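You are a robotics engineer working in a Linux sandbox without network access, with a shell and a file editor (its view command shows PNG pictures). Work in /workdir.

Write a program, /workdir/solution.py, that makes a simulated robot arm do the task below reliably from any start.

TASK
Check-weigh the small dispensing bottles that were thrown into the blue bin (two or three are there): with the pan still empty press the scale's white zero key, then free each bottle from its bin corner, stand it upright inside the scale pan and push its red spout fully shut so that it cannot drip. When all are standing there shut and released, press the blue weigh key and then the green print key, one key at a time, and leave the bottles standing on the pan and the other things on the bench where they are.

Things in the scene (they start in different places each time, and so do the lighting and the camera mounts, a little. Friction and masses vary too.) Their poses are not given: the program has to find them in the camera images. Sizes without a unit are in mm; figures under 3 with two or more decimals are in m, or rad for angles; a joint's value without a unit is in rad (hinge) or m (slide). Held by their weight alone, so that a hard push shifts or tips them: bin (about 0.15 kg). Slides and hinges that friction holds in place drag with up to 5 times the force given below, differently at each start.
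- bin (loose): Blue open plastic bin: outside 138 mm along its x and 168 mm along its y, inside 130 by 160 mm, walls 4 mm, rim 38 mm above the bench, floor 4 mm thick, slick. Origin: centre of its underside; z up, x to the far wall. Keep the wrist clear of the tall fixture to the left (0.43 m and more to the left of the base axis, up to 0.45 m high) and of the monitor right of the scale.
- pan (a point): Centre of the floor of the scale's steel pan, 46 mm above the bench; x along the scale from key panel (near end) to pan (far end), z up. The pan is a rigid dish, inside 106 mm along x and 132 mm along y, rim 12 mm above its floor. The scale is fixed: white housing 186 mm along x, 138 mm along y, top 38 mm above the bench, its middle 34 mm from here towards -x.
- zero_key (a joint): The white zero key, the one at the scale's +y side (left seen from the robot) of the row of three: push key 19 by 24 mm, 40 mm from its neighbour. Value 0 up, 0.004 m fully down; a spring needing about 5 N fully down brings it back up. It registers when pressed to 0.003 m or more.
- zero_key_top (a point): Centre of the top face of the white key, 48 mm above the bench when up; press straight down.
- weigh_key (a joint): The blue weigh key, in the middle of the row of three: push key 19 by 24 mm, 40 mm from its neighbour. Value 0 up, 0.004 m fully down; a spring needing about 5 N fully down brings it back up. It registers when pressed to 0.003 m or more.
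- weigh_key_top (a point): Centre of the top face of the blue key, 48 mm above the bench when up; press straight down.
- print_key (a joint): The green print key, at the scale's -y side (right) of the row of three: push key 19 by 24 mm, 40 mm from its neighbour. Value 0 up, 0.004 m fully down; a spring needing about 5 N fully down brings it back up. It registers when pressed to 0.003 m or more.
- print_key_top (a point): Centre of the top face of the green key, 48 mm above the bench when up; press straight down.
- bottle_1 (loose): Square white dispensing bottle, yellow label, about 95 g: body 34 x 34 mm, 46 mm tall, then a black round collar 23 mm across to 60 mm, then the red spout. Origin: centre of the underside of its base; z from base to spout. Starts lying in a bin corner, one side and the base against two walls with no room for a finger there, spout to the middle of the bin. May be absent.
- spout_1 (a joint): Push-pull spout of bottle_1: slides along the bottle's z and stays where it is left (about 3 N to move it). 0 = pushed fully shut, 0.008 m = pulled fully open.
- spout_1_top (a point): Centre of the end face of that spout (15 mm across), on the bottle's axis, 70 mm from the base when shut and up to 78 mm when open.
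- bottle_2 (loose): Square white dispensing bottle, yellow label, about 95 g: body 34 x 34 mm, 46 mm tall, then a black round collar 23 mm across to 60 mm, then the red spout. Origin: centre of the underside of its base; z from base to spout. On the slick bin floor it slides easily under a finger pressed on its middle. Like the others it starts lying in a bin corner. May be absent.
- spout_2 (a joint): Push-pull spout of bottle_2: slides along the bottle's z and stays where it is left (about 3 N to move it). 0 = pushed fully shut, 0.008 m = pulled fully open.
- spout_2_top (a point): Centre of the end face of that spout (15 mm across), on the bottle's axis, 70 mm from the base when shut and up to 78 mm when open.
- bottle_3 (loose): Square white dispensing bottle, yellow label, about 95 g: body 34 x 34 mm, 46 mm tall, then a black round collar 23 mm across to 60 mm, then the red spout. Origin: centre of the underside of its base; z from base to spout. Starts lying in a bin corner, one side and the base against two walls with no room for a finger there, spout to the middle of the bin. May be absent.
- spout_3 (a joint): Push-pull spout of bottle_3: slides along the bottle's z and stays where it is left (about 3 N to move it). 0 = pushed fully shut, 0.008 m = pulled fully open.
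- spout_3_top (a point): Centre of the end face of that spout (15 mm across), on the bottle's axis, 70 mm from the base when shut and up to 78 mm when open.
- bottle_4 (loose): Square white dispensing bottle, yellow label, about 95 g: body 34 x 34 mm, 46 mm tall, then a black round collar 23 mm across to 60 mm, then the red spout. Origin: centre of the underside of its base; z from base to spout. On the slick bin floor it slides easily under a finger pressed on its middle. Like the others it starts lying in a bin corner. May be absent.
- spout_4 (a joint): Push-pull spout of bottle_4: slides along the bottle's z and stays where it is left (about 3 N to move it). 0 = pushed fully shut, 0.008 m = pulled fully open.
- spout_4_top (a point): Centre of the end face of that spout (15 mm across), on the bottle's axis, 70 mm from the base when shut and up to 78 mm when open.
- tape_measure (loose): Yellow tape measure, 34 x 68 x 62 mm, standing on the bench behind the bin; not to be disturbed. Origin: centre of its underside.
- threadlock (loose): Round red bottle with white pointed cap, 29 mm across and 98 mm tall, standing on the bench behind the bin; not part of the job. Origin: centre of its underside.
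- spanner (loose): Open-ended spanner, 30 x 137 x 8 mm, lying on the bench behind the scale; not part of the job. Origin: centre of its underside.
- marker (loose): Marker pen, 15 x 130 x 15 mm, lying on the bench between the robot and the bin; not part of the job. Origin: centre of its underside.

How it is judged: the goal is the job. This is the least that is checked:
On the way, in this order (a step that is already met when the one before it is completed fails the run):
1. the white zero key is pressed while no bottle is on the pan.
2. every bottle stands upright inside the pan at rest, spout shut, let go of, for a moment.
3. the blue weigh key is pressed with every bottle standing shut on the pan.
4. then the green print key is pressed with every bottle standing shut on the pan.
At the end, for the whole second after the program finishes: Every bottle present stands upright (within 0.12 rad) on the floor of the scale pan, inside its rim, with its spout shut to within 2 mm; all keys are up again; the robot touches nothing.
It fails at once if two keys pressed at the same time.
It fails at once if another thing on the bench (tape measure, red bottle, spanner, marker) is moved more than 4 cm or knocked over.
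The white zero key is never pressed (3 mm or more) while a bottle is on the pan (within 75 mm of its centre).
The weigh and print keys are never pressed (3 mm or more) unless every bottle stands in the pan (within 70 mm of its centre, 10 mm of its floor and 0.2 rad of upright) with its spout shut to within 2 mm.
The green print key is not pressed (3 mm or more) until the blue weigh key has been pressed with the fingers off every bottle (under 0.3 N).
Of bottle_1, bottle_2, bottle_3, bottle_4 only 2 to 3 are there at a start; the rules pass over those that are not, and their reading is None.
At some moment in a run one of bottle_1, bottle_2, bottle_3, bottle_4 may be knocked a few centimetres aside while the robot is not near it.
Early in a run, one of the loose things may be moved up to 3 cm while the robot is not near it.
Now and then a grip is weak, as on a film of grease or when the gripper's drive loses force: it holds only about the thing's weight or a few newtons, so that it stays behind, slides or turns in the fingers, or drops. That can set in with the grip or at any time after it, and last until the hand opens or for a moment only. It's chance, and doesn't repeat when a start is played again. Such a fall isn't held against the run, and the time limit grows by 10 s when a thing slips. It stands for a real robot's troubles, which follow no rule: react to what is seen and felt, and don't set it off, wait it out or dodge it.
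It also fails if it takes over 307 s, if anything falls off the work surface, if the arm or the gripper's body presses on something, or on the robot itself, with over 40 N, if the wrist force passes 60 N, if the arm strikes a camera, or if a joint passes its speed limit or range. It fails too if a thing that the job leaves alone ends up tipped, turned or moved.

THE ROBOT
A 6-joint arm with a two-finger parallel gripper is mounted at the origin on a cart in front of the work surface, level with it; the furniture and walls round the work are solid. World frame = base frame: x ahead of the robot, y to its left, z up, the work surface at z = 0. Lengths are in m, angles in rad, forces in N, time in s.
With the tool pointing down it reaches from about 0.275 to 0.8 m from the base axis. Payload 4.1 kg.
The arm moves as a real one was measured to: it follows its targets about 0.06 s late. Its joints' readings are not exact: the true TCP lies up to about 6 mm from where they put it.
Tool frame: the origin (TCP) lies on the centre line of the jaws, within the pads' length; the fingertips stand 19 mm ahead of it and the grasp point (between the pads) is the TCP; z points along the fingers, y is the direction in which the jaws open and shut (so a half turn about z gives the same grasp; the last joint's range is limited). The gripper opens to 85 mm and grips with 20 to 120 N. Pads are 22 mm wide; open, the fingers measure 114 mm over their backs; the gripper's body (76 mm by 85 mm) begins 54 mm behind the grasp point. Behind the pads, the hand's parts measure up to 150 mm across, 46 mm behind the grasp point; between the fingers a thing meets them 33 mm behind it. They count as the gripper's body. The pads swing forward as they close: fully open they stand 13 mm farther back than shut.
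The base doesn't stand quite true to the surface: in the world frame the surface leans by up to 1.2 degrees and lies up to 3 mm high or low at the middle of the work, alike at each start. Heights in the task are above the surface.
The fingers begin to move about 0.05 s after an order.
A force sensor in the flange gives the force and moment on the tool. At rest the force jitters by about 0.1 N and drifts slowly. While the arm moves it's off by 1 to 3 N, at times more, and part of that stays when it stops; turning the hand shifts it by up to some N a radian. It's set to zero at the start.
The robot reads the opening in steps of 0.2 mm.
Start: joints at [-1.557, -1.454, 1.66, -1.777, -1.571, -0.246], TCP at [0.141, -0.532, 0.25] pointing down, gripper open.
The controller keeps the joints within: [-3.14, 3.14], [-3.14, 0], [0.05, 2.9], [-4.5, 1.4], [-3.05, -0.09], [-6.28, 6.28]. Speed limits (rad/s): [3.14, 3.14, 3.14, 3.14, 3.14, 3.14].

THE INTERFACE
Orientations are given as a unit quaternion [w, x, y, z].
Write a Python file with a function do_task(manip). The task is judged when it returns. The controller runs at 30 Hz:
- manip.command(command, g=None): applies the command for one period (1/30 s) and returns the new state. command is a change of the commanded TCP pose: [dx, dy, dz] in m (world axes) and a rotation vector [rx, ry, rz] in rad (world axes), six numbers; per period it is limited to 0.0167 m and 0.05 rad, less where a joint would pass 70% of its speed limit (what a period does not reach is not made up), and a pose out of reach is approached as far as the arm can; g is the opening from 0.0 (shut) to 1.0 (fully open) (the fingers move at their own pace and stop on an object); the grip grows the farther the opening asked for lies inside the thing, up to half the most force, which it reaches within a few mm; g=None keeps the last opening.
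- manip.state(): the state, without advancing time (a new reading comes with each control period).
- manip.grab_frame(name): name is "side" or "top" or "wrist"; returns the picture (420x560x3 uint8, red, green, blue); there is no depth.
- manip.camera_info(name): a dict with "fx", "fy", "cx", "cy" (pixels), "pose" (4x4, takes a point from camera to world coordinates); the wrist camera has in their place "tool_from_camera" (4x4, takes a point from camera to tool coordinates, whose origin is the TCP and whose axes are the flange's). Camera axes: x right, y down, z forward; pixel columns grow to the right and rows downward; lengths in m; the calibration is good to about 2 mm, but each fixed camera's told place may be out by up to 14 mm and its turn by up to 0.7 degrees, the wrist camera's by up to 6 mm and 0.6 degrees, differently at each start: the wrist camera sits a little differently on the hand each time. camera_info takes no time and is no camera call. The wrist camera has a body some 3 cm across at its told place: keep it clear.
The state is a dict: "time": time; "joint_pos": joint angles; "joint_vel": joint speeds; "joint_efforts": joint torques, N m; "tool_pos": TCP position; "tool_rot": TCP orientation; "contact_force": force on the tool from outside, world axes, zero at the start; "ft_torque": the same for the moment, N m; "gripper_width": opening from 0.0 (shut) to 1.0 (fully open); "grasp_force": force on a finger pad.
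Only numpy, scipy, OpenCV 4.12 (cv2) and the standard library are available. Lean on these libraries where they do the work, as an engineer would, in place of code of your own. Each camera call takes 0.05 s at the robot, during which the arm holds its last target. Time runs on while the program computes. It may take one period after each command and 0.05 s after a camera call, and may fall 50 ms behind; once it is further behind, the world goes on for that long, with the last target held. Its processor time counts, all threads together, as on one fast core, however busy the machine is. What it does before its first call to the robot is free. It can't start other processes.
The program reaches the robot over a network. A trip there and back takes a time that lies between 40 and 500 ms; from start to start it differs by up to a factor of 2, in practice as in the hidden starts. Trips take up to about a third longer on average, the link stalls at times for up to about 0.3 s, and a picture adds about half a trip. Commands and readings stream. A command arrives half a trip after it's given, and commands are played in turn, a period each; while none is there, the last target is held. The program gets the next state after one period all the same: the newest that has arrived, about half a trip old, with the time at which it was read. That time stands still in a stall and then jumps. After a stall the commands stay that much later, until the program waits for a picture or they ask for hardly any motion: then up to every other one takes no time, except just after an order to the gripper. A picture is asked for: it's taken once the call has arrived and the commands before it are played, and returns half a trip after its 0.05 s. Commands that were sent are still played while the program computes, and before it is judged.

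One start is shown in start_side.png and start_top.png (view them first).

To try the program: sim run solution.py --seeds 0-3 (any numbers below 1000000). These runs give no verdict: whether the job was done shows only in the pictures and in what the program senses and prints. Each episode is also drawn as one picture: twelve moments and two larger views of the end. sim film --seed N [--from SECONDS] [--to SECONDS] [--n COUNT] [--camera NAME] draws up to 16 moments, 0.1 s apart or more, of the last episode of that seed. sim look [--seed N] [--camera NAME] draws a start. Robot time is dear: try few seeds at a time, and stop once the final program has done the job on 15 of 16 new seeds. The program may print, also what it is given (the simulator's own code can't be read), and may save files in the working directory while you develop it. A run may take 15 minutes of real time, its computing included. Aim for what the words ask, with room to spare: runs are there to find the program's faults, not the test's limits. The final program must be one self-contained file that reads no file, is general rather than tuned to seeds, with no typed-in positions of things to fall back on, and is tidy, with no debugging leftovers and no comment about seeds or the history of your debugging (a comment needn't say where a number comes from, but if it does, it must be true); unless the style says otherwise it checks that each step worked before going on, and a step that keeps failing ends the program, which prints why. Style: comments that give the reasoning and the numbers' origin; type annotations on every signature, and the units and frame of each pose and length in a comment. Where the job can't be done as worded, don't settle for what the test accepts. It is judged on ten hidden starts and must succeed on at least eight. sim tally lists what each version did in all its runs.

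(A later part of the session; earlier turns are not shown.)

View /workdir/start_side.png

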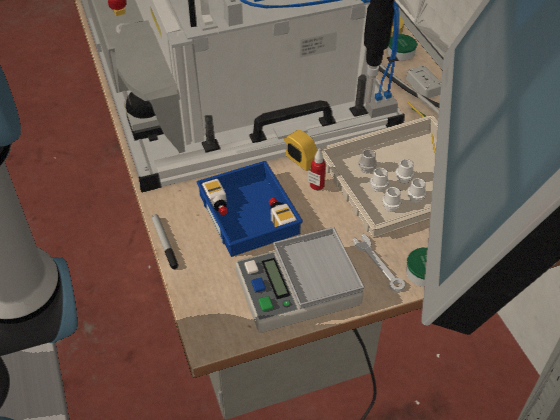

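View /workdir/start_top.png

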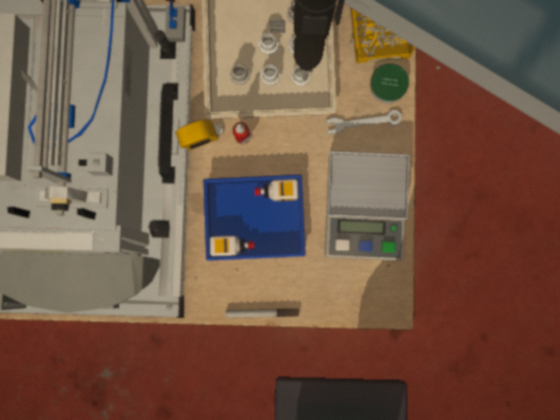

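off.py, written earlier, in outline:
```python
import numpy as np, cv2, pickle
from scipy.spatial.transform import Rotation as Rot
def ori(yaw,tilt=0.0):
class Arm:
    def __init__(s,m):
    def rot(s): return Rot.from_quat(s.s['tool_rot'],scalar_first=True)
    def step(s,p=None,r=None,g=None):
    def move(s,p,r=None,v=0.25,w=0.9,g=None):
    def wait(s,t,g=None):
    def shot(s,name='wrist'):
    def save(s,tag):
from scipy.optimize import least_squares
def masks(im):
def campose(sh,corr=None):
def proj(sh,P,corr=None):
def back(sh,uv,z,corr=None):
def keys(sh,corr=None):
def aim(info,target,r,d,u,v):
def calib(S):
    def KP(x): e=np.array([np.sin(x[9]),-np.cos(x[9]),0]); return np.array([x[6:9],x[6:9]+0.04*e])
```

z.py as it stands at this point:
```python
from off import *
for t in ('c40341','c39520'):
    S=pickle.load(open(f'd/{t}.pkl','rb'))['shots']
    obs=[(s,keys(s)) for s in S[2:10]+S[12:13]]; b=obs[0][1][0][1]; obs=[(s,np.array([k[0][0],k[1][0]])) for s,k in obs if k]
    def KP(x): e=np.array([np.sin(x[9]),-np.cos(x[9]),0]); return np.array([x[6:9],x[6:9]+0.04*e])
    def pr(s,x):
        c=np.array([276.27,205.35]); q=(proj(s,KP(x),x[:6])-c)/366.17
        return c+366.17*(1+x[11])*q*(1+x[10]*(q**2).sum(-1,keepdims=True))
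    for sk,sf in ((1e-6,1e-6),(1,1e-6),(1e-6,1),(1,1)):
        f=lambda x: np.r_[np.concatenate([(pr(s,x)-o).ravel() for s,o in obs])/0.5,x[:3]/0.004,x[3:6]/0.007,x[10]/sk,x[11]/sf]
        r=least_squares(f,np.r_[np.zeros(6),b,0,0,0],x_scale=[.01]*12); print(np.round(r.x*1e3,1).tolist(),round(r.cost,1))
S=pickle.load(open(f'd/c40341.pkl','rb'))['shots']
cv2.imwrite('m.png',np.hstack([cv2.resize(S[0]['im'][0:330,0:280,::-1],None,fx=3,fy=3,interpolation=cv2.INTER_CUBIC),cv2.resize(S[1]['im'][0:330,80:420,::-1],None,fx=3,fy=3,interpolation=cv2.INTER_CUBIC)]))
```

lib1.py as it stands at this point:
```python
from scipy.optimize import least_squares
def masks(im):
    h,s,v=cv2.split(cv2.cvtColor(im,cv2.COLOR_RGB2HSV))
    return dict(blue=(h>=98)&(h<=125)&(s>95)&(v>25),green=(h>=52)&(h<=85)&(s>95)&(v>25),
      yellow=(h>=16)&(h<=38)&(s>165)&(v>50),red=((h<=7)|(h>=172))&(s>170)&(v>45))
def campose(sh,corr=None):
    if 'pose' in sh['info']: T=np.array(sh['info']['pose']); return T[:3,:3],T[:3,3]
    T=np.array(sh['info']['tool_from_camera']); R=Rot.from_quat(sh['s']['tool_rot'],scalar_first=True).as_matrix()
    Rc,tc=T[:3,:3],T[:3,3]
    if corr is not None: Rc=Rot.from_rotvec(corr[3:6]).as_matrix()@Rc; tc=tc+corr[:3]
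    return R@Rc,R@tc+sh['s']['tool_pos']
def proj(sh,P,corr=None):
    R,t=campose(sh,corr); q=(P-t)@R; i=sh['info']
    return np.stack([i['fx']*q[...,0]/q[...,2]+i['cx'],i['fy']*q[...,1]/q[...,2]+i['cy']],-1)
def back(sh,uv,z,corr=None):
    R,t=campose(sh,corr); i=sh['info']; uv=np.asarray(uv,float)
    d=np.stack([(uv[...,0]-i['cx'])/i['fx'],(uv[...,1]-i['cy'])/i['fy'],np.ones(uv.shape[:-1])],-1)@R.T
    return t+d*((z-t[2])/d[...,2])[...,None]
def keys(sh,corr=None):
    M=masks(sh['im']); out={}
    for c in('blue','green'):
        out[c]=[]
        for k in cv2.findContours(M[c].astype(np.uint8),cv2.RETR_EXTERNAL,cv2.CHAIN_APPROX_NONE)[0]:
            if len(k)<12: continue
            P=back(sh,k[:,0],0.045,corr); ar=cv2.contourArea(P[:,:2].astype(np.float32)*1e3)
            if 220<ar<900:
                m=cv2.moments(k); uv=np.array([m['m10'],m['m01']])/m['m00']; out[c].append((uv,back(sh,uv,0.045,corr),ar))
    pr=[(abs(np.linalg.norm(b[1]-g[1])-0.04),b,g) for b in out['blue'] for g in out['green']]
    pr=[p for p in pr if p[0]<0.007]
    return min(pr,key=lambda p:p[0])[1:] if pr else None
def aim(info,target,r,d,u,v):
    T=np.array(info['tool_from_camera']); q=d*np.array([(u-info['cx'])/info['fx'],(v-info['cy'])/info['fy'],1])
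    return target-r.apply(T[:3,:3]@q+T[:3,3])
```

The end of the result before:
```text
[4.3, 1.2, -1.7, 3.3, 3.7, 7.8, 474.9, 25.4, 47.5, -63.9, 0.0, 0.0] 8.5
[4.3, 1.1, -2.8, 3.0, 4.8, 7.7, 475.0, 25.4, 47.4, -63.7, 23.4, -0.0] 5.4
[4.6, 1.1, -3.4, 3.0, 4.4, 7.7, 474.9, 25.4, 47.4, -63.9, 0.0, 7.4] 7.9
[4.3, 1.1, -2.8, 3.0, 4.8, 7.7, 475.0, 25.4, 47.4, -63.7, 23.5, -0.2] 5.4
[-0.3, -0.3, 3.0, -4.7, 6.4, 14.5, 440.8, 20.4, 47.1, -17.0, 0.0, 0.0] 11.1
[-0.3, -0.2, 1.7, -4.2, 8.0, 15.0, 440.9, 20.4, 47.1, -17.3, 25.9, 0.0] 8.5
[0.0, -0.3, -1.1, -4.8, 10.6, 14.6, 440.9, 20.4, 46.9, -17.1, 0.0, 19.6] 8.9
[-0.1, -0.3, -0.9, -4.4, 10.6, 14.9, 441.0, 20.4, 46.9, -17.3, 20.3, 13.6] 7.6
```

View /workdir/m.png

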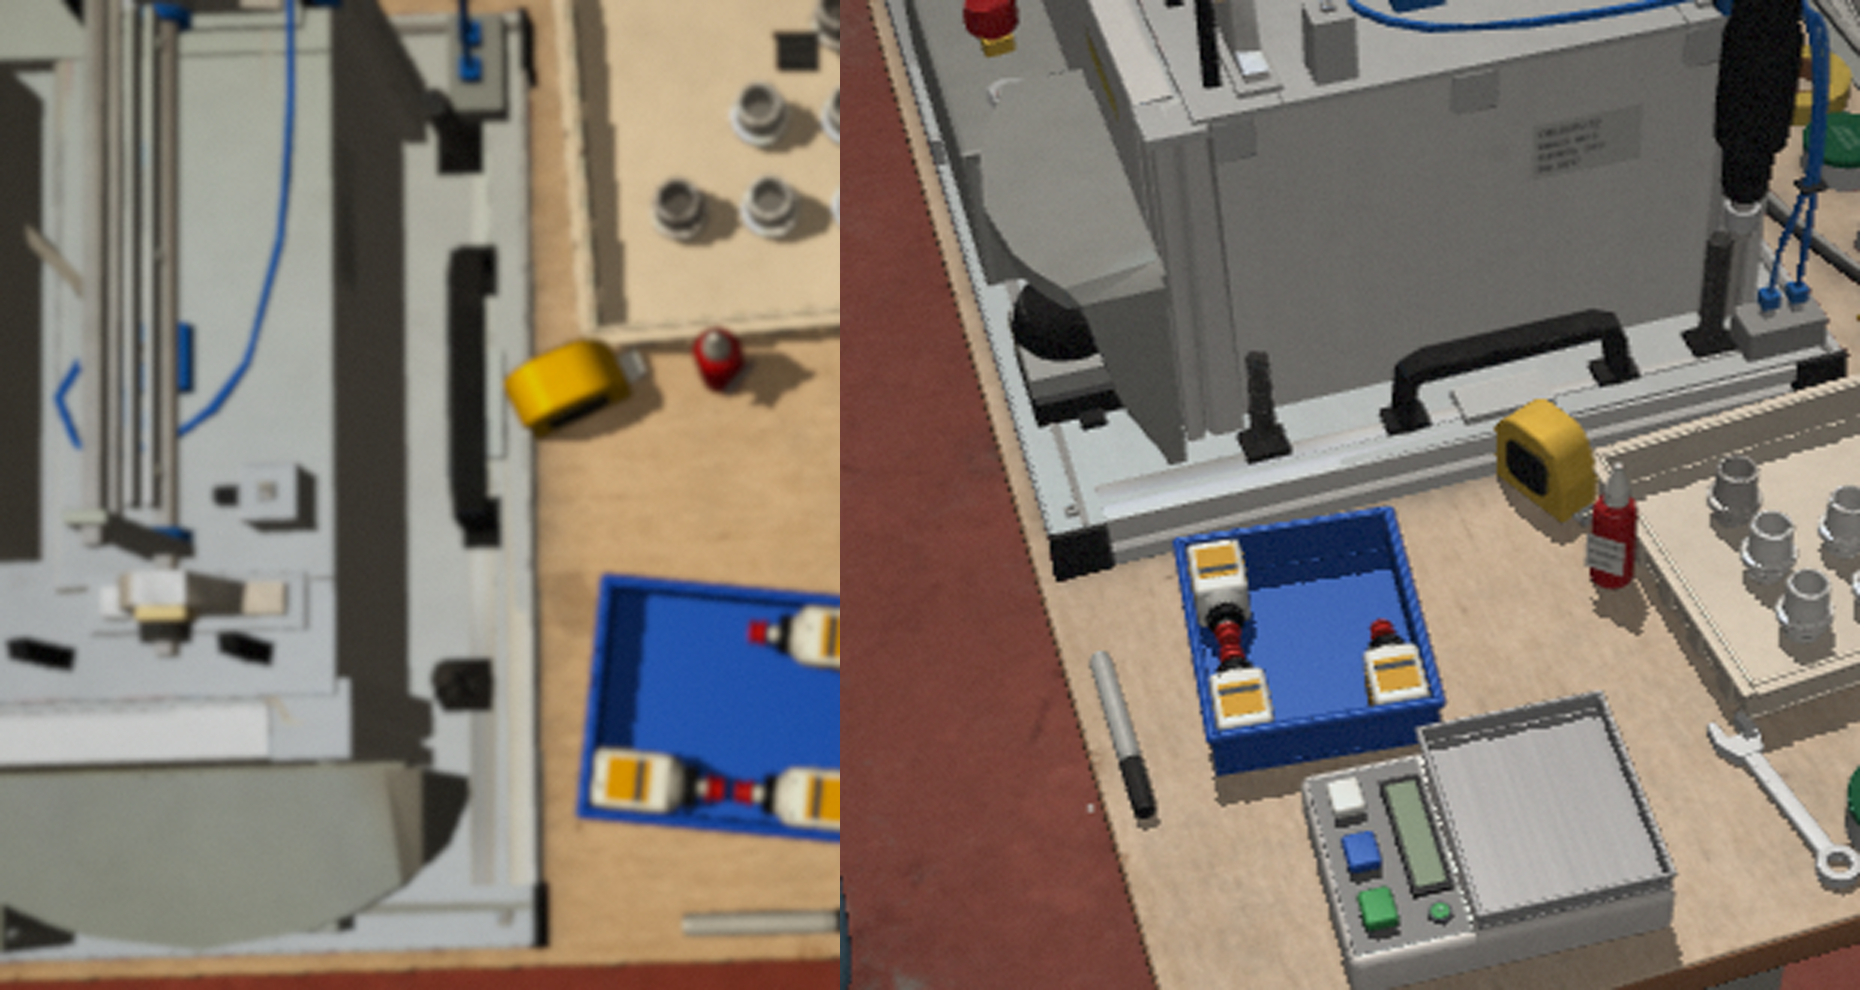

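```bash
cd /workdir; cat > z.py <<'E'
from off import *
S=pickle.load(open(f'd/c40341.pkl','rb'))['shots']
def tri(t,s,n):
    t=np.array(t)/3; s=(np.array(s)-[840,0])/3+[80,0]
    r=least_squares(lambda P:np.r_[proj(S[0],P)-t,proj(S[1],P)-s],[.5,.3,.05]); print(n,np.round(r.x,3),round(r.cost,1))
tri((448,685),(1257,356),'post'); tri((465,490),(1425,358),'handle'); tri((545,885),(1110,530),'frame'); tri((420,770),(1165,265),'shield'); tri((465,790),(1185,460),'shield low');tri((350,680),(1215,125),'box'); tri((604,577),(1392,508),'bin'); tri((716,345),(1618,465),'thread')
E
python3 z.py
```

```text
post [0.519 0.368 0.132] 1.1
handle [0.63  0.362 0.108] 0.1
frame [0.408 0.328 0.049] 0.3
shield [0.468 0.369 0.216] 0.3
shield low [0.466 0.373 0.054] 2.9
box [0.508 0.387 0.295] 0.7
bin [0.586 0.29  0.052] 0.0
thread [0.707 0.218 0.118] 0.4
```

```bash
cd /workdir; cat > p1_head.py <<'E'
"""Check-weigh the dispensing bottles.

Outline: find the scale and the bin with the top camera, calibrate the wrist camera on the keys,
press zero, then repeat "look, do one thing" until every bottle stands in the pan: slide a bottle
off its wall under one fingertip, grip it with the hand leaning 30 degrees towards the spout, swing
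the hand through a quarter turn and set the bottle down. Then shut the spouts, weigh and print.

Units are m, rad, N and s. "World" is the robot's base frame as the joint readings give it; the wrist
camera is calibrated in that same frame, so most of the readings' error cancels. Other frames:
  tool:   origin at the TCP, z along the fingers, y across the jaws, x towards the wrist camera
  bottle: origin at the centre of the base, z towards the spout, x and y normal to the side faces
  pan:    origin at the centre of the pan's floor, x from the keys to the pan, z up
  bin:    origin at the centre of its underside, x towards the far wall, z up
"""
from __future__ import annotations

from dataclasses import dataclass
from itertools import product
from typing import Any, Iterator, Sequence

import cv2
import numpy as np
from scipy.optimize import least_squares
from scipy.signal import find_peaks
from scipy.spatial.transform import Rotation

Array = np.ndarray
UP = np.array([0.0, 0.0, 1.0])

# Sizes from the task sheet, m.
KEY_PITCH = 0.040
KEY_TOP = 0.048                         # above the bench
KEY_TRAVEL = 0.004
PAN_FLOOR = 0.046                       # above the bench
PAN_HALF = np.array([0.053, 0.066])     # inside, along pan x and y
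PAN_RIM = 0.012                         # above the pan's floor
BIN_HALF = np.array([0.065, 0.080])     # inside, along bin x and y
BIN_WALL = 0.004                        # also the floor's thickness
BIN_RIM = 0.038                         # above the bench
BODY_HALF = 0.017                       # half the bottle's width
SPOUT_SHUT = 0.070                      # bottle z of the spout's end when shut
SPOUT_TRAVEL = 0.008
FULL_OPENING = 0.085
FINGERTIP = 0.019                       # tool z of the shut fingertips

# Sizes measured in wrist pictures, m.
KEYS_TO_PAN = 0.105                     # blue key to the pan's centre, along pan x
KEY_BLOB_DEPTH = 0.0033                 # a key's sides show too, so its blob centres this far below its top
LABEL_HALF = 0.013                      # half the label's width
LABEL_BANDS = ((0.007, 0.0245), (0.029, 0.033))  # bottle z of the yellow either side of the stripe
CAP_CENTRE = 0.065                      # bottle z of the middle of the red cap when shut


class GiveUp(Exception):
    """A step keeps failing; the message says which."""


# ------------------------------------------------------------------------------------------ geometry

@dataclass(frozen=True)
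class Pose:
    """Rigid transform from a child frame to its parent: rot is 3x3, pos is in m in the parent."""
    rot: Array
    pos: Array

    def apply(self, points: Array | Sequence[float]) -> Array:
        return np.asarray(points) @ self.rot.T + self.pos

    def inverse(self) -> Pose:
        return Pose(self.rot.T, -self.rot.T @ self.pos)

    def moved(self, shift: Array) -> Pose:
        """Shifted by `shift` (m, parent frame)."""
        return Pose(self.rot, self.pos + shift)

    def __matmul__(self, child: Pose) -> Pose:
        return Pose(self.rot @ child.rot, self.apply(child.pos))

    @property
    def yaw(self) -> float:
        return float(np.arctan2(self.rot[1, 0], self.rot[0, 0]))


def level_pose(pos: Array | Sequence[float], yaw: float) -> Pose:
    """Upright frame at `pos` (m, world) turned by `yaw` (rad) about z."""
    return Pose(Rotation.from_euler("z", yaw).as_matrix(), np.array(pos, float))


def hand_rotation(yaw: float, tilt: float) -> Array:
    """Tool axes in the world. With tilt 0 the fingers point down and the camera is on the side that `yaw`
    (rad) points to; a positive tilt (rad) swings the fingertips that way, about the level jaw axis."""
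    return Rotation.from_euler("ZYX", [yaw, -tilt, np.pi]).as_matrix()


@dataclass(frozen=True)
class HandPose:
    """TCP position (m, world) with the yaw and tilt (rad) of `hand_rotation`."""
    pos: Array
    yaw: float
    tilt: float = 0.0

    @property
    def pose(self) -> Pose:
        return Pose(hand_rotation(self.yaw, self.tilt), self.pos)

    def moved(self, shift: Array) -> HandPose:
        """Shifted by `shift` (m, world)."""
        return HandPose(self.pos + shift, self.yaw, self.tilt)

    def at_height(self, z: float) -> HandPose:
        """The same pose with the TCP at world height `z` (m)."""
        return self.moved(UP * (z - self.pos[2]))


@dataclass(frozen=True)
class Boxes:
    """Oriented boxes in one frame: centres (n, 3) m, axes (n, 3, 3) as columns, half sizes (n, 3) m."""
    centre: Array
    axes: Array
    half: Array

    @staticmethod
    def spanning(*spans: Sequence[float]) -> Boxes:
        """Axis-aligned boxes, each given as (x0, x1, y0, y1, z0, z1) in m."""
        ends = np.array(spans, float).reshape(-1, 3, 2)
        return Boxes(ends.mean(2), np.tile(np.eye(3), (len(ends), 1, 1)), np.ptp(ends, axis=2) / 2)

    def at(self, pose: Pose) -> Boxes:
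        return Boxes(pose.apply(self.centre), pose.rot @ self.axes, self.half)

    def __add__(self, other: Boxes) -> Boxes:
        return Boxes(np.r_[self.centre, other.centre], np.r_[self.axes, other.axes], np.r_[self.half, other.half])

    def gap(self, other: Boxes, shifts: Array = np.zeros((1, 3))) -> Array:
        """Clearance (m, negative if overlapping) to `other` for each of the shifts (k, 3) m of these boxes.
        This is the separating-axis test, which never overstates a clearance."""
        i, j = np.indices((len(self.half), len(other.half))).reshape(2, -1)
        mine, theirs = self.axes[i].swapaxes(1, 2), other.axes[j].swapaxes(1, 2)
        edges = np.cross(mine[:, :, None], theirs[:, None]).reshape(-1, 9, 3)
        normals = np.concatenate([mine, theirs, edges], axis=1)
        length = np.linalg.norm(normals, axis=2, keepdims=True)
        normals = np.where(length > 1e-6, normals / np.maximum(length, 1e-6), mine[:, :1])
        reach = (np.abs(normals @ self.axes[i]) @ self.half[i, :, None]
                 + np.abs(normals @ other.axes[j]) @ other.half[j, :, None])
        apart = normals @ (self.centre[i] - other.centre[j])[:, :, None]
        # A pair farther apart than the longest shift plus 2 cm cannot decide any question asked here.
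        unshifted = (np.abs(apart) - reach).max(axis=(1, 2))
        near = unshifted <= max(np.linalg.norm(shifts, axis=1).max() + 0.02, unshifted.min())
        return (np.abs(apart[near] + normals[near] @ shifts.T) - reach[near]).max(axis=1).min(axis=0)


def tray_walls(half: Array, wall: float, bottom: float, top: float) -> Boxes:
    """Four walls round an inside of half size `half`, in the tray's frame; all in m."""
    x, y = half
    return Boxes.spanning((x, x + wall, -y - wall, y + wall, bottom, top),
                          (-x - wall, -x, -y - wall, y + wall, bottom, top),
                          (-x, x, y, y + wall, bottom, top), (-x, x, -y - wall, -y, bottom, top))


def tip_reach(opening: float) -> float:
    """Tool z (m) of the fingertips at `opening` (m); the pads swing back 13 mm as they open fully."""
    return FINGERTIP - 0.013 * (opening / FULL_OPENING) ** 2.7


def hand_boxes(opening: float) -> Boxes:
    """The hand at `opening` (m), tool frame, m. Sizes follow the task sheet; the knuckles and the wrist
    housing are generous guesses for this kind of gripper and arm."""
    face, tip = opening / 2, tip_reach(opening)
    fingers = [(-width, width, side * face, side * (face + thick), tip - back, tip - front)
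               for side in (-1, 1)
               for width, thick, front, back in ((0.011, 0.0145, 0.0, 0.044), (0.014, 0.032, 0.044, 0.070))]
    return Boxes.spanning(*fingers,
                          (-0.020, 0.020, -0.075, 0.075, -0.095, -0.046),   # linkage
                          (-0.038, 0.038, -0.043, 0.043, -0.160, -0.054),   # body
                          (0.053, 0.093, -0.036, 0.005, -0.142, -0.102),    # camera, with its mounting error
                          (-0.042, 0.042, -0.042, 0.042, -0.315, -0.160))   # wrist


# Body, collar and open spout; bottle frame, m.
BOTTLE_BOXES = Boxes.spanning((-BODY_HALF, BODY_HALF, -BODY_HALF, BODY_HALF, 0.0, 0.048),
                              (-0.0115, 0.0115, -0.0115, 0.0115, 0.048, 0.060),
                              (-0.0075, 0.0075, -0.0075, 0.0075, 0.060, SPOUT_SHUT + SPOUT_TRAVEL))
# Rim, pan floor, housing and key row; pan frame, m.
PAN_WALLS = tray_walls(PAN_HALF, 0.003, -0.008, PAN_RIM)
SCALE_BOXES = Boxes.spanning((-0.053, 0.053, -0.066, 0.066, -0.008, 0.0),
                             (-0.127, 0.059, -0.069, 0.069, -PAN_FLOOR, -0.006),
                             (-0.115, -0.095, -0.052, 0.052, -0.008, KEY_TOP - PAN_FLOOR))
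BIN_WALLS = tray_walls(BIN_HALF, BIN_WALL, 0.0, BIN_RIM)
# Keep-out zone on the left; world, m. The task sheet gives the tall part from y = 0.43. The fixed cameras
# show a frame, a post with a shield, and a cabinet stepping out in front of that.
FIXTURE = Boxes.spanning((0.3, 1.0, 0.325, 0.8, 0.0, 0.05), (0.3, 1.0, 0.355, 0.8, 0.0, 0.22),
                         (0.3, 1.0, 0.380, 0.8, 0.0, 0.30), (0.3, 1.0, 0.430, 0.8, 0.0, 0.45))


E
cat > p2_vision.py <<'E'
# -------------------------------------------------------------------------------------------- vision

class View:
    """One picture, its camera (camera frame to world) and its pixels sorted by colour.
    The colour tests are ratios, so that shadows and the light's strength drop out."""

    def __init__(self, image: Array, info: dict[str, Any], camera: Pose, tool: Pose) -> None:
        self.camera, self.tool = camera, tool
        self.focal = np.array([info["fx"], info["fy"]])
        self.centre = np.array([info["cx"], info["cy"]])
        r, g, b = cv2.split(image.astype(np.float32))
        value = np.maximum(np.maximum(r, g), np.maximum(b, 30.0))
        self.red = (r - np.maximum(g, b)) / value > 0.58      # the reddish floor stays below 0.5
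        self.yellow = (np.minimum(r, g) - b) / value > 0.48   # the wooden bench stays below 0.35
        self.green = (g - np.maximum(r, b)) / value > 0.28
        self.blue = (np.minimum(b - r, 2 * (b - g)) / value > 0.35)
        self.pale = (np.minimum(np.minimum(r, g), b) / value > 0.62) & (value > 65)
        # The black fingers fill the lower part of a wrist picture.
        dark = (value < 55) & ~self.blue & ~self.red
        dark[:230] = False
        self.hidden = grow(cv2.morphologyEx(dark.astype(np.uint8), cv2.MORPH_OPEN, np.ones((9, 9))), 4)
        self.hidden[[0, 1, -2, -1]] = self.hidden[:, [0, 1, -2, -1]] = True

    def project(self, points: Array) -> Array:
        """Pixels (..., 2) of world points (..., 3) m."""
        seen = (points - self.camera.pos) @ self.camera.rot
        return seen[..., :2] / np.maximum(seen[..., 2:], 1e-3) * self.focal + self.centre

    def lift(self, pixels: Array, height: float | Array) -> Array:
        """World points (m) where the pixels' rays meet the world height `height` (m)."""
        flat = (pixels - self.centre) / self.focal
        rays = np.concatenate([flat, np.ones_like(flat[..., :1])], axis=-1) @ self.camera.rot.T
        return self.camera.pos + rays * ((height - self.camera.pos[2]) / rays[..., 2])[..., None]


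def grow(mask: Array, pixels: int) -> Array:
    return cv2.dilate(mask.astype(np.uint8), np.ones((2 * pixels + 1,) * 2)) > 0


def blur(mask: Array, sigma: float) -> Array:
    return cv2.GaussianBlur(mask.astype(np.float32), (0, 0), sigma)


def nearest(image: Array, pixels: Array) -> Array:
    """Image values at `pixels` (..., 2); points outside the picture read its border."""
    u = np.clip(np.rint(pixels[..., 0]), 0, image.shape[1] - 1).astype(int)
    v = np.clip(np.rint(pixels[..., 1]), 0, image.shape[0] - 1).astype(int)
    return image[v, u]


def outlines(mask: Array) -> list[Array]:
    """Outer contours (n, 2) of the mask's blobs, in pixels."""
    found, _ = cv2.findContours(mask.astype(np.uint8), cv2.RETR_EXTERNAL, cv2.CHAIN_APPROX_NONE)
    return [contour[:, 0] for contour in found if len(contour) >= 12]


def area_at(view: View, outline: Array, height: float) -> float:
    """Area (m^2) of the convex hull of a pixel outline lying at world height `height` (m)."""
    return cv2.contourArea(cv2.convexHull(view.lift(outline, height)[:, :2].astype(np.float32)))


def find_keys(view: View) -> Array | None:
    """Pixels (2, 2) of the blue and the green key: two key-sized blobs a key pitch apart."""
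    def blobs(mask: Array) -> Iterator[Array]:
        for outline in outlines(mask):
            if 2.2e-4 < area_at(view, outline, KEY_TOP) < 9e-4:     # a key's top is 4.6e-4 m^2
                moments = cv2.moments(outline)
                if moments["m00"] > 0:
                    yield np.array([moments["m10"], moments["m01"]]) / moments["m00"]

    def pitch_error(pair: Array) -> float:
        return abs(np.linalg.norm(np.diff(view.lift(pair, KEY_TOP), axis=0)) - KEY_PITCH)

    pairs = [np.array(pair) for pair in product(blobs(view.blue), blobs(view.green))]
    return min((pair for pair in pairs if pitch_error(pair) < 0.007), key=pitch_error, default=None)


def fit_keys(views: Sequence[View], mount: Pose) -> tuple[Pose, Pose]:
    """Bundle adjustment on the two coloured keys. `mount` is the told wrist camera pose (camera to tool).
    Returns the corrected mount and the pan frame (pan to world)."""
    sightings = [(view, pixels) for view in views if (pixels := find_keys(view)) is not None]
    if len(sightings) < 5:
        raise GiveUp("the wrist camera saw the keys too seldom to calibrate")

    def unpack(x: Array) -> tuple[Pose, Pose]:
        camera = Pose(Rotation.from_rotvec(x[3:6]).as_matrix() @ mount.rot, mount.pos + x[:3])
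        return camera, level_pose(x[6:9], x[9])

    def residuals(x: Array) -> Array:
        camera, row = unpack(x)
        keys = row.apply([[0, 0, 0], [0, -KEY_PITCH, 0]])
        errors = []
        for view, pixels in sightings:
            view.camera = view.tool @ camera
            errors.append((view.project(keys) - pixels).ravel() / 0.7)
        # The priors are the mounting errors that the task sheet allows.
        return np.concatenate(errors + [x[:3] / 0.006, x[3:6] / 0.01])

    start = np.r_[np.zeros(6), sightings[0][0].lift(sightings[0][1][0], KEY_TOP), 0.0]
    fit = least_squares(residuals, start, x_scale=0.01)
    fit = least_squares(residuals, fit.x, x_scale=0.01, loss="cauchy", f_scale=1.5)
    if np.median(np.abs(fit.fun)) > 1.5:
        raise GiveUp("the wrist camera's views of the keys do not agree")
    camera, row = unpack(fit.x)
    return camera, level_pose(row.apply([KEYS_TO_PAN, 0, KEY_BLOB_DEPTH + PAN_FLOOR - KEY_TOP]), row.yaw)


def bin_outline(view: View, rim_height: float) -> Array:
    """Pixel outline of the largest blue blob, which must be about the bin's size at `rim_height` (m, world)."""
    outline = max(outlines(view.blue), key=cv2.contourArea, default=None)
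    if outline is None or not 0.008 < area_at(view, outline, rim_height) < 0.045:   # the rim spans 0.023 m^2
        raise GiveUp("cannot see the bin")
    return outline


def fit_bin(views: Sequence[View], bench: float) -> Pose:
    """Bin frame (bin to world) from wrist views taken above its inside, where the blue blob's outline is
    the rim's outer edge. `bench` is the expected world height (m) of its underside."""
    edges = [bin_outline(view, bench + BIN_RIM) for view in views]
    edges = [edge[~nearest(view.hidden, edge)][::3] for view, edge in zip(views, edges)]

    def rim_points(underside: float) -> Array:
        return np.concatenate([view.lift(edge, underside + BIN_RIM) for view, edge in zip(views, edges)])

    def residuals(x: Array) -> Array:
        local = level_pose(x[:3], x[3]).inverse().apply(rim_points(x[2]))
        return (np.abs(local[:, :2]) - BIN_HALF - BIN_WALL).max(axis=1)

    centre, (length, width), degrees = cv2.minAreaRect(rim_points(bench)[:, :2].astype(np.float32))
    yaw = np.radians(degrees) + (np.pi / 2 if length > width else 0.0)
    start = [*centre, bench, (yaw + np.pi / 2) % np.pi - np.pi / 2]
    fit = least_squares(residuals, start, loss="cauchy", f_scale=0.001, x_scale=[0.01, 0.01, 0.01, 0.1])
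    return level_pose(fit.x[:3], fit.x[3])


@dataclass(frozen=True, eq=False)
class Bottle:
    """A bottle as seen: pose (bottle to world), how far its spout is open (m), and match in 0..1."""
    pose: Pose
    spout: float
    match: float

    @property
    def middle(self) -> Array:
        """About its centre of mass; world, m."""
        return self.pose.apply([0, 0, 0.026])

    @property
    def lean(self) -> float:
        """Angle (rad) from upright."""
        return float(np.arccos(np.clip(self.pose.rot[2, 2], -1, 1)))

    @property
    def boxes(self) -> Boxes:
        return BOTTLE_BOXES.at(self.pose)


def on_faces(spots: Sequence[tuple[float, float]]) -> tuple[Array, Array]:
    """Points (m) and normals, bottle frame, of the (across, z) spots repeated on all four side faces."""
    turns = [level_pose(np.zeros(3), quarter * np.pi / 2) for quarter in range(4)]
    points = np.concatenate([turn.apply([(BODY_HALF, across, z) for across, z in spots]) for turn in turns])
    return points, np.repeat([turn.rot[:, 0] for turn in turns], len(spots), axis=0)


YELLOW_SPOTS = on_faces(list(product((-0.009, 0.0, 0.009), (0.0105, 0.016, 0.0215))))
WHITE_SPOTS = on_faces(list(product((-0.009, 0.009), (0.0035, 0.038))))
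LABEL_EDGES = on_faces(list(product(np.linspace(-0.010, 0.010, 5), np.ravel(LABEL_BANDS)))
                       + list(product((-LABEL_HALF, LABEL_HALF), (*np.linspace(0.009, 0.0225, 6), 0.031))))
GOOD_MATCH = 0.5


class BottleFinder:
    """Fits the bottle's model, four labels and a red cap, to one or more wrist views."""

    def __init__(self, views: Sequence[View]) -> None:
        self.views = views
        self.soft = [[blur(mask, 1.5) for mask in (view.yellow, view.pale, view.red)] for view in views]
        self.edge_distance = [self.signed_distance(view.yellow) for view in views]

    @staticmethod
    def signed_distance(mask: Array) -> Array:
        """Pixels to the mask's edge, negative inside."""
        outside, inside = (cv2.distanceTransform(m.astype(np.uint8), cv2.DIST_L2, 5) for m in (~mask, mask))
        return cv2.GaussianBlur(np.where(mask, 0.5 - inside, outside - 0.5), (0, 0), 0.8)

    @staticmethod
    def facing(view: View, spots: tuple[Array, Array], rots: Array, origins: Array) -> tuple[Array, Array]:
        """For poses (k, 3, 3), (k, 3) m in the world: the spots' pixels, and a weight that falls to zero
        as a face turns edge-on or goes behind the fingers."""
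        points, normals = (part @ rots.swapaxes(1, 2) for part in spots)
        points = points + origins[:, None]
        sight = view.camera.pos - points
        cosine = (sight * normals).sum(axis=2) / np.linalg.norm(sight, axis=2)
        pixels = view.project(points)
        return pixels, np.maximum(cosine - 0.15, 0) * ~nearest(view.hidden, pixels)

    def match(self, rots: Array, origins: Array, spout: float = SPOUT_TRAVEL / 2) -> Array:
        """How well each pose (k, 3, 3), (k, 3) m in the world explains the colours, 0..1."""
        score = np.ones(len(rots))
        for colour, spots in enumerate((YELLOW_SPOTS, WHITE_SPOTS)):
            hits, total = 0.0, 0.05 * len(spots[0]) / 4   # the start value penalises poses with little in sight
            for view, soft in zip(self.views, self.soft):
                pixels, weight = self.facing(view, spots, rots, origins)
                hits += (nearest(soft[colour], pixels) * weight).sum(axis=1)
                total += weight.sum(axis=1)
            score *= (hits / total) ** (1.0, 0.5)[colour]
        caps = origins + rots[:, :, 2] * (CAP_CENTRE + spout)
        red = [nearest(soft[2], view.project(caps)) for view, soft in zip(self.views, self.soft)]
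        return score * np.sqrt(np.mean(red, axis=0))

    def refine(self, guess: Pose, trust: float = 0.02) -> Bottle:
        """Pulls the label edges and the cap onto the pictures, starting from `guess` (bottle to world).
        `trust` (m) is how far off that guess is thought to be."""
        def unpack(x: Array) -> Pose:
            rot = Rotation.from_rotvec(x[3:6] / 0.03).as_matrix() @ guess.rot     # turns scaled to m
            return Pose(rot, guess.apply([0, 0, 0.026]) + x[:3] - rot[:, 2] * 0.026)

        def cap(x: Array) -> Array:
            return unpack(x).apply([0, 0, CAP_CENTRE + SPOUT_TRAVEL / 2 + x[6]])

        def residuals(x: Array) -> Array:
            points, cap_centre = unpack(x).apply(LABEL_EDGES[0]), cap(x)
            errors = [x[:6] / trust, x[6:] / SPOUT_TRAVEL]
            for view, distance, weight, spot in zip(self.views, self.edge_distance, weights, cap_spots):
                errors.append(map_coordinates(distance, view.project(points).T[::-1], order=1, mode="nearest")
                              * weight)
                if spot is not None:
                    errors.append(np.tile(view.project(cap_centre) - spot, 4))   # worth four edge points
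            return np.concatenate(errors)

        x = np.zeros(7)
        unusable = [grow(view.blue, 2) for view in self.views]    # there a bin wall cuts the label off
        for tolerance in (4.0, 1.5, 0.8):                         # pixels
            pose, weights = unpack(x), []
            for view, blocked in zip(self.views, unusable):
                pixels, weight = self.facing(view, LABEL_EDGES, pose.rot[None], pose.pos[None])
                weights.append(np.sqrt(weight[0]) * ~nearest(blocked, pixels[0]))
            cap_spots = [self.cap_pixel(view, cap(x)) for view in self.views]
            x = least_squares(residuals, x, loss="cauchy", f_scale=tolerance, x_scale=0.001, max_nfev=12,
                              ftol=1e-3).x
        pose, spout = unpack(x), SPOUT_TRAVEL / 2 + x[6]
        return Bottle(pose, spout, float(self.match(pose.rot[None], pose.pos[None], spout)[0]))

    @staticmethod
    def cap_pixel(view: View, cap: Array) -> Array | None:
        """Centroid of the red within 9 mm of the expected cap centre (world, m); the limit keeps out the
        cap of a bottle lying head to head with this one."""
        radius = 0.009 * view.focal[0] / np.linalg.norm(cap - view.camera.pos)
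        red = np.argwhere(view.red)[:, ::-1]
        red = red[np.linalg.norm(red - view.project(cap), axis=1) < radius]
        return red.mean(axis=0) if len(red) > 0.6 * radius ** 2 else None

    def best_of(self, rots: Array, origins: Array) -> Bottle | None:
        """Refines the best few of the poses (k, 3, 3), (k, 3) m in the world; None if none fits."""
        score = self.match(rots, origins)
        fits = []
        for k in np.argsort(-score)[:3]:
            if score[k] > 0.3 and not any(fit.match > 0.8 for fit in fits):
                fits.append(self.refine(Pose(rots[k], origins[k])))
        return max((fit for fit in fits if fit.match > GOOD_MATCH), key=lambda fit: fit.match, default=None)

    def caps(self, bench: float) -> Iterator[Array]:
        """World points (m), up to 14 cm above the bench height `bench` (m), that are red in both views."""
        heights = bench + np.arange(-0.005, 0.145, 0.002)
        first, second = self.views
        small = np.zeros(first.red.shape, np.uint8)
        cv2.fillPoly(small, [edge for edge in outlines(first.red) if cv2.contourArea(edge) < 2500], 1)
        peaked, other = blur(small, 4.0), blur(second.red, 4.0)
        for pixel in np.argwhere((peaked > 0.3) & (peaked == cv2.dilate(peaked, np.ones((9, 9)))))[:, ::-1]:
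            ray = first.lift(pixel.astype(float), heights)
            yield from ray[find_peaks(nearest(other, second.project(ray)), height=0.3, distance=6)[0]]

    def find_all(self, bench: float, region: Pose, half: Sequence[float]) -> list[Bottle]:
        """Bottles in any attitude whose middle is within `half` (m, x and y) of the frame `region`."""
        # (heading, angle from upright, roll): standing, lying flat, and propped on something.
        attitudes = [(heading, 0, 0) for heading in range(0, 90, 15)]
        attitudes += [(heading, 90, 0) for heading in range(0, 360, 6)]
        attitudes += product(range(0, 360, 12), (20, 40, 60, 75, 90, 105), (0, 30, 60))
        rots = Rotation.from_euler("ZYZ", attitudes, degrees=True).as_matrix()

        def beyond(point: Array) -> float:
            return (np.abs(region.inverse().apply(point)[:2]) - half).max()

        fits: list[Bottle] = []
        for cap in self.caps(bench):
            explained = any(np.linalg.norm(fit.pose.apply([0, 0, CAP_CENTRE + fit.spout]) - cap) < 0.006
                            for fit in fits)
            if beyond(cap) < 0.05 and not explained:
                fit = self.best_of(rots, cap - rots[:, :, 2] * (CAP_CENTRE + SPOUT_TRAVEL / 2))
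                if fit is not None and fit.middle[2] > bench + 0.008:
                    fits.append(fit)
        bottles: list[Bottle] = []
        for fit in sorted(fits, key=lambda fit: -fit.match):
            if all(fit.boxes.gap(other.boxes)[0] > -0.005 for other in bottles):
                bottles.append(fit)
        return [bottle for bottle in bottles if beyond(bottle.middle) < 0]


E
sed -i 's/^from scipy.optimize import least_squares/from scipy.ndimage import map_coordinates\nfrom scipy.optimize import least_squares/' p1_head.py
cat p1_head.py p2_vision.py > vis.py
cat > t1.py <<'E'
from vis import *
import vis,pickle,time
np.set_printoptions(precision=1,suppress=True)
def mk(sh,mount=None):
    tool=Pose(Rotation.from_quat(sh['s']['tool_rot'],scalar_first=True).as_matrix(),np.array(sh['s']['tool_pos']))
    T=np.array(sh['info']['tool_from_camera']); mount=mount or Pose(T[:3,:3],T[:3,3])
    return View(sh['im'],sh['info'],tool@mount,tool),mount
def draw(im,v,bs):
    im=cv2.resize(im[...,::-1],None,fx=2,fy=2,interpolation=cv2.INTER_CUBIC)
    for b in bs:
        px,w=BottleFinder.facing(v,LABEL_EDGES,b.pose.rot[None],b.pose.pos[None])
        for p in px[0][w[0]>0]: cv2.circle(im,tuple(np.rint(p*2+.5).astype(int).tolist()),1,(255,0,255),-1)
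        cv2.circle(im,tuple(np.rint(v.project(b.pose.apply([0,0,CAP_CENTRE+b.spout]))*2+.5).astype(int).tolist()),2,(0,255,0),-1)
    return im
if __name__=='__main__':
  rows=[]
  for t in ('c40341','c39520'):
    S=pickle.load(open(f'd/{t}.pkl','rb'))['shots']
    t0=time.process_time(); mount,pan=fit_keys([mk(s)[0] for s in S[2:10]],mk(S[2])[1]); print(pan.pos*1e3,time.process_time()-t0)
    for pair in ((13,14),(15,16),(12,14),(14,15)):
        V=[mk(S[i],mount)[0] for i in pair]
        t0=time.process_time(); B=fit_bin(V,0.002); print(pair,'bin',B.pos*1e3,np.degrees(B.yaw),time.process_time()-t0)
        bs=BottleFinder(V).find_all(0.002,B,(0.11,0.12)); print(time.process_time()-t0)
        for b in sorted(bs,key=lambda b:b.pose.pos[0]+2*b.pose.pos[1]): print('  ',b.pose.pos*1e3,B.inverse().apply(b.pose.pos)*1e3,np.degrees([b.lean,np.arctan2(b.pose.rot[1,2],b.pose.rot[0,2]),np.arcsin(np.abs(b.pose.rot[2,:2]).min())]),round(b.spout*1e3,1),round(b.match,2))
        if pair==(13,14): rows.append(np.hstack([draw(S[i]['im'],v,bs)[100:750,200:1000] for i,v in zip(pair,V)]))
  cv2.imwrite('m.png',np.vstack(rows))
E
python3 t1.py
```

View /workdir/m.png

```text
[579.7  18.7  48.8] 0.06198721000000007
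(13, 14) bin [497.6 215.    6.4] -6.7109877359211 0.008082860000000025
0.21187047000000003
   [437.4 142.4  17.2] [-51.3 -79.2  10.8] [88.  83.6  4. ] 5.0 0.88
   [535.9 132.1  20. ] [ 47.8 -77.9  13.6] [86.9 85.7 10.9] 5.8 0.81
   [456.9 298.6  16.5] [-50.2  78.3  10.1] [ 86.3 -96.9   5.5] 4.6 0.72
(15, 16) bin [496.9 216.    6.2] -6.618512623678366 0.009617650000000033
0.28184969000000004
   [439.9 142.9  19.7] [-48.2 -79.2  13.4] [87.7 84.1  6. ] 4.5 0.71
   [538.9 131.5  19.4] [ 51.5 -79.1  13.2] [87.3 88.2 16.4] 5.9 0.74
   [458.3 298.2  19.4] [-47.7  77.2  13.2] [ 87.4 -97.3   5.5] 4.4 0.86
(12, 14) bin [497.2 214.6   5.6] -6.755417673398759 0.007572740000000078
0.20631588
   [439.5 143.5  20.5] [-48.9 -77.4  14.9] [87.2 83.5  4.8] 4.1 0.85
   [536.7 132.4  22.2] [ 48.8 -76.9  16.6] [87.6 86.2 12.2] 5.3 0.77
   [457.6 298.3  18.4] [-49.2  78.5  12.8] [ 86.4 -96.7   4.9] 4.3 0.84
(14, 15) bin [496.8 215.3   6.3] -6.634270672676738 0.010009130000000033
0.1497275899999999
   [440.6 143.3  20.7] [-47.5 -78.1  14.4] [87.3 84.4  6.6] 4.1 0.71
   [536.3 132.   19.7] [ 48.9 -78.2  13.4] [86.7 86.1 10.6] 5.8 0.94
   [458.4 297.6  18.2] [-47.7  77.3  11.9] [ 85.3 -97.    6.4] 3.8 0.83
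[545.8  18.7  48.4] 0.046261899999999745
(13, 14) bin [479.3 214.5   6. ] -2.6797981473279275 0.007868090000000105
0.15648485999999995
   [522.2 134.4  20.8] [ 46.6 -78.   14.8] [87.7 88.8  7.5] 4.7 0.81
   [529.6 291.1  19.3] [46.6 78.8 13.3] [ 86.7 -93.9   7.5] 4.6 0.81
(15, 16) bin [478.6 215.2   6.4] -2.580750815134092 0.008339340000000028
0.12600641
   [516.3 134.4  18.8] [ 41.3 -79.   12.4] [87.  84.1 11.3] 4.9 0.82
   [433.2 294.9  19.7] [-49.   77.6  13.4] [ 87.3 -92.9   3.7] 4.8 0.9
   [529.7 290.7  20.3] [47.6 77.7 13.9] [ 86.5 -93.8   6.5] 4.3 0.87
(12, 14) bin [479.1 214.    5.2] -2.629703861523082 0.008339939999999935
0.2449540899999998
   [522.8 135.1  22.1] [ 47.3 -76.8  16.9] [87.  89.   8.5] 4.2 0.79
   [432.5 295.1  18.8] [-50.3  78.8  13.5] [ 86.6 -92.4   2.9] 4.8 0.7
   [530.1 290.8  20.5] [47.5 79.1 15.3] [ 86.7 -94.2   8.2] 4.4 0.8
(14, 15) bin [478.7 214.7   6.2] -2.5431742510364064 0.008781239999999801
0.15117917999999975
   [523.8 134.7  21.2] [ 48.6 -77.9  15. ] [87.  90.1 10.2] 4.4 0.89
   [433.2 294.6  18.5] [-48.9  77.8  12.3] [ 86.1 -92.8   4.3] 4.5 0.7
   [530.9 290.1  20.4] [48.9 77.6 14.2] [ 85.3 -94.8   9.8] 3.9 0.9
```

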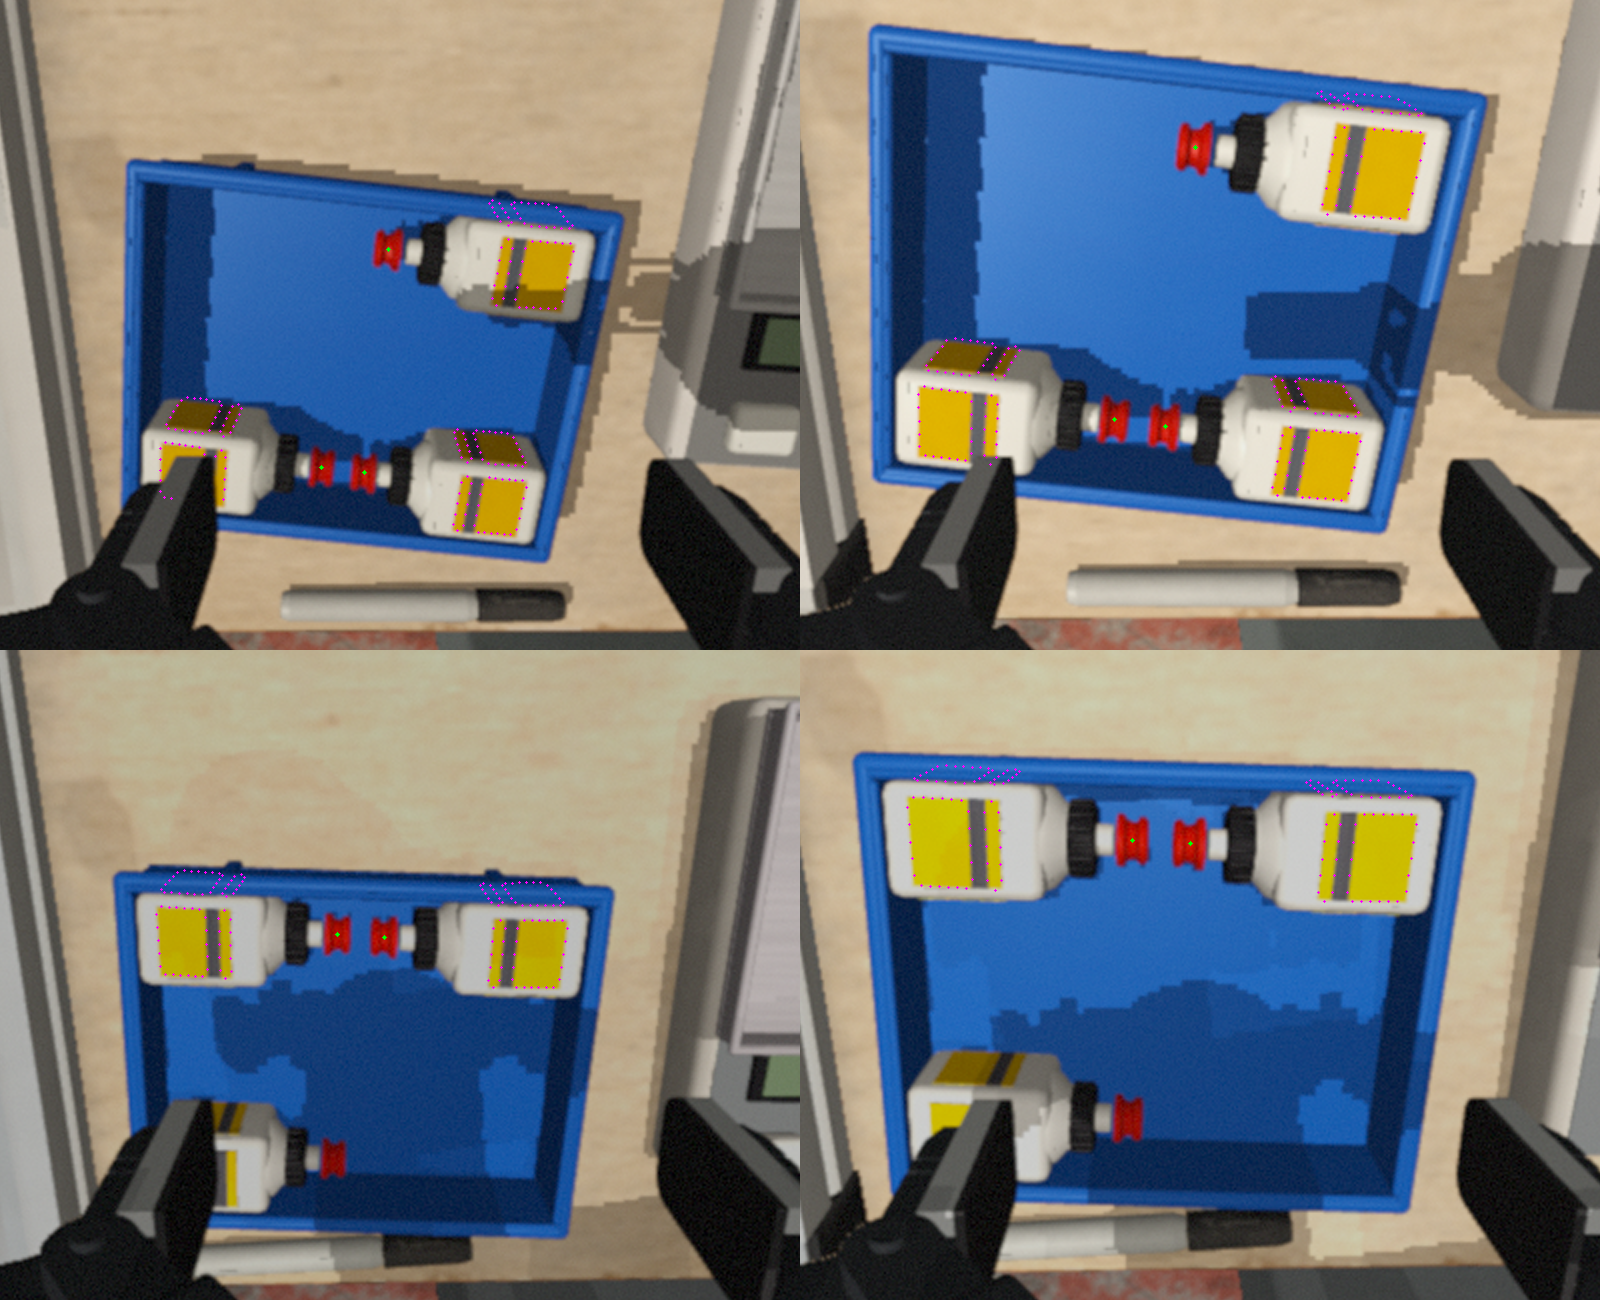

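```bash
cd /workdir; cat > t2.py <<'E'
from t1 import *
np.set_printoptions(precision=2)
for t in ('c40341','c39520'):
    S=pickle.load(open(f'd/{t}.pkl','rb'))['shots']
    mount,pan=fit_keys([mk(s)[0] for s in S[2:10]],mk(S[2])[1])
    V=[mk(S[i],mount)[0] for i in (12,13,14,15,16)]
    B=fit_bin(V[2:4],0.002); bs=BottleFinder(V[2:4]).find_all(0.002,B,(0.11,0.12)); F=BottleFinder(V)
    # bin
    VV=V[1:]; edges=[bin_outline(v,0.04) for v in VV]; edges=[e[~nearest(v.hidden,e)][::2] for v,e in zip(VV,edges)]
    def rb(x):
        P=Pose(Rotation.from_euler('zyx',x[3:6]).as_matrix(),x[:3]); out=[]
        for v,e in zip(VV,edges):
            q=P.inverse().apply(v.lift(e,0.04)); c=P.inverse().apply(v.camera.pos); q=c+(q-c)*((0.038-c[2])/(q[:,2]-c[2]))[:,None]
            out.append((np.abs(q[:,:2])-x[6:8]).max(1))
        return np.concatenate(out)
    xb=least_squares(rb,np.r_[B.pos,B.yaw,0,0,.069,.084],loss='cauchy',f_scale=0.0005,x_scale=0.01).x; print('bin',xb*1e3)
    def model(d):
        h,z0,z1,z2,z3,off=d
        p,n=on_faces(list(product(np.linspace(-0.009,0.009,5),(z0,z1,z2,z3)))+list(product((-h,h),np.linspace(0.01,0.0215,6))))
        return p+n*off,n
    def poses(x):
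        R=Rotation.from_rotvec([x[0],x[1],0]).as_matrix()
        return [Pose(R@Rotation.from_euler('ZYZ',[y[3],np.pi/2,0]).as_matrix(),y[:3]) for y in x[8:].reshape(-1,5)]
    x=np.r_[0,0,.013,.007,.0245,.029,.033,0,np.concatenate([np.r_[b.pose.pos[:2],0.021,np.arctan2(b.pose.rot[1,2],b.pose.rot[0,2]),0.006] for b in bs])]
    for tol in (2,1,0.5):
        W=[[ (lambda pw:np.sqrt(pw[1][0])*~nearest(grow(v.blue,2),pw[0][0]))(F.facing(v,model(x[2:8]),P.rot[None],P.pos[None])) for v in V] for P in poses(x)]
        C=[[F.cap_pixel(v,P.apply([0,0,CAP_CENTRE+y[4]])) for v in V] for P,y in zip(poses(x),x[8:].reshape(-1,5))]
        def r(x):
            o=[[(x[3]-0.007)*1e4]]; m=model(x[2:8])[0]
            for P,w,c,y in zip(poses(x),W,C,x[8:].reshape(-1,5)):
                for v,d,ww,cc in zip(V,F.edge_distance,w,c):
                    o.append(map_coordinates(d,v.project(P.apply(m)).T[::-1],order=1,mode='nearest')*ww)
                    if cc is not None: o.append(np.tile(v.project(P.apply([0,0,CAP_CENTRE+y[4]]))-cc,4))
            return np.concatenate(o)
        f=least_squares(r,x,loss='cauchy',f_scale=tol,x_scale=0.001); x=f.x
    print(x[:8]*1e3,np.std(f.fun[f.fun!=0]))
    PB=Pose(Rotation.from_euler('zyx',xb[3:6]).as_matrix(),xb[:3])
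    for P,y in zip(poses(x),x[8:].reshape(-1,5)): print(P.pos*1e3,PB.inverse().apply(P.pos)*1e3,y[4]*1e3)
E
python3 t2.py
```

```text
bin [ 495.25  215.01   -1.29 -115.11   -7.19   -6.99   71.72   86.88]
[ -7.59 -11.17  12.09   7.    23.18  28.37  31.72   0.13] 1.597758605413139
[533.01 132.9   24.07] [ 47.14 -77.39  24.51] 5.082991080913932
[457.34 297.9   21.5 ] [-46.99  77.84  23.64] 3.870719819515708
[439.05 143.65  22.58] [-47.44 -77.49  23.77] 3.7371882808846055
bin [476.78 214.45  -0.93 -44.37  -6.9   -8.15  71.69  86.58]
[-15.2   -5.4   12.29   7.    23.63  28.34  32.03   0.01] 2.986464014673744
[527.72 290.77  22.64] [47.68 78.31 23.84] 4.071625331140758
[520.32 134.76  24.41] [ 47.21 -77.88  24.38] 4.296751760678138
[432.8  294.65  21.36] [-47.33  77.99  23.25] 4.352254910411269
```

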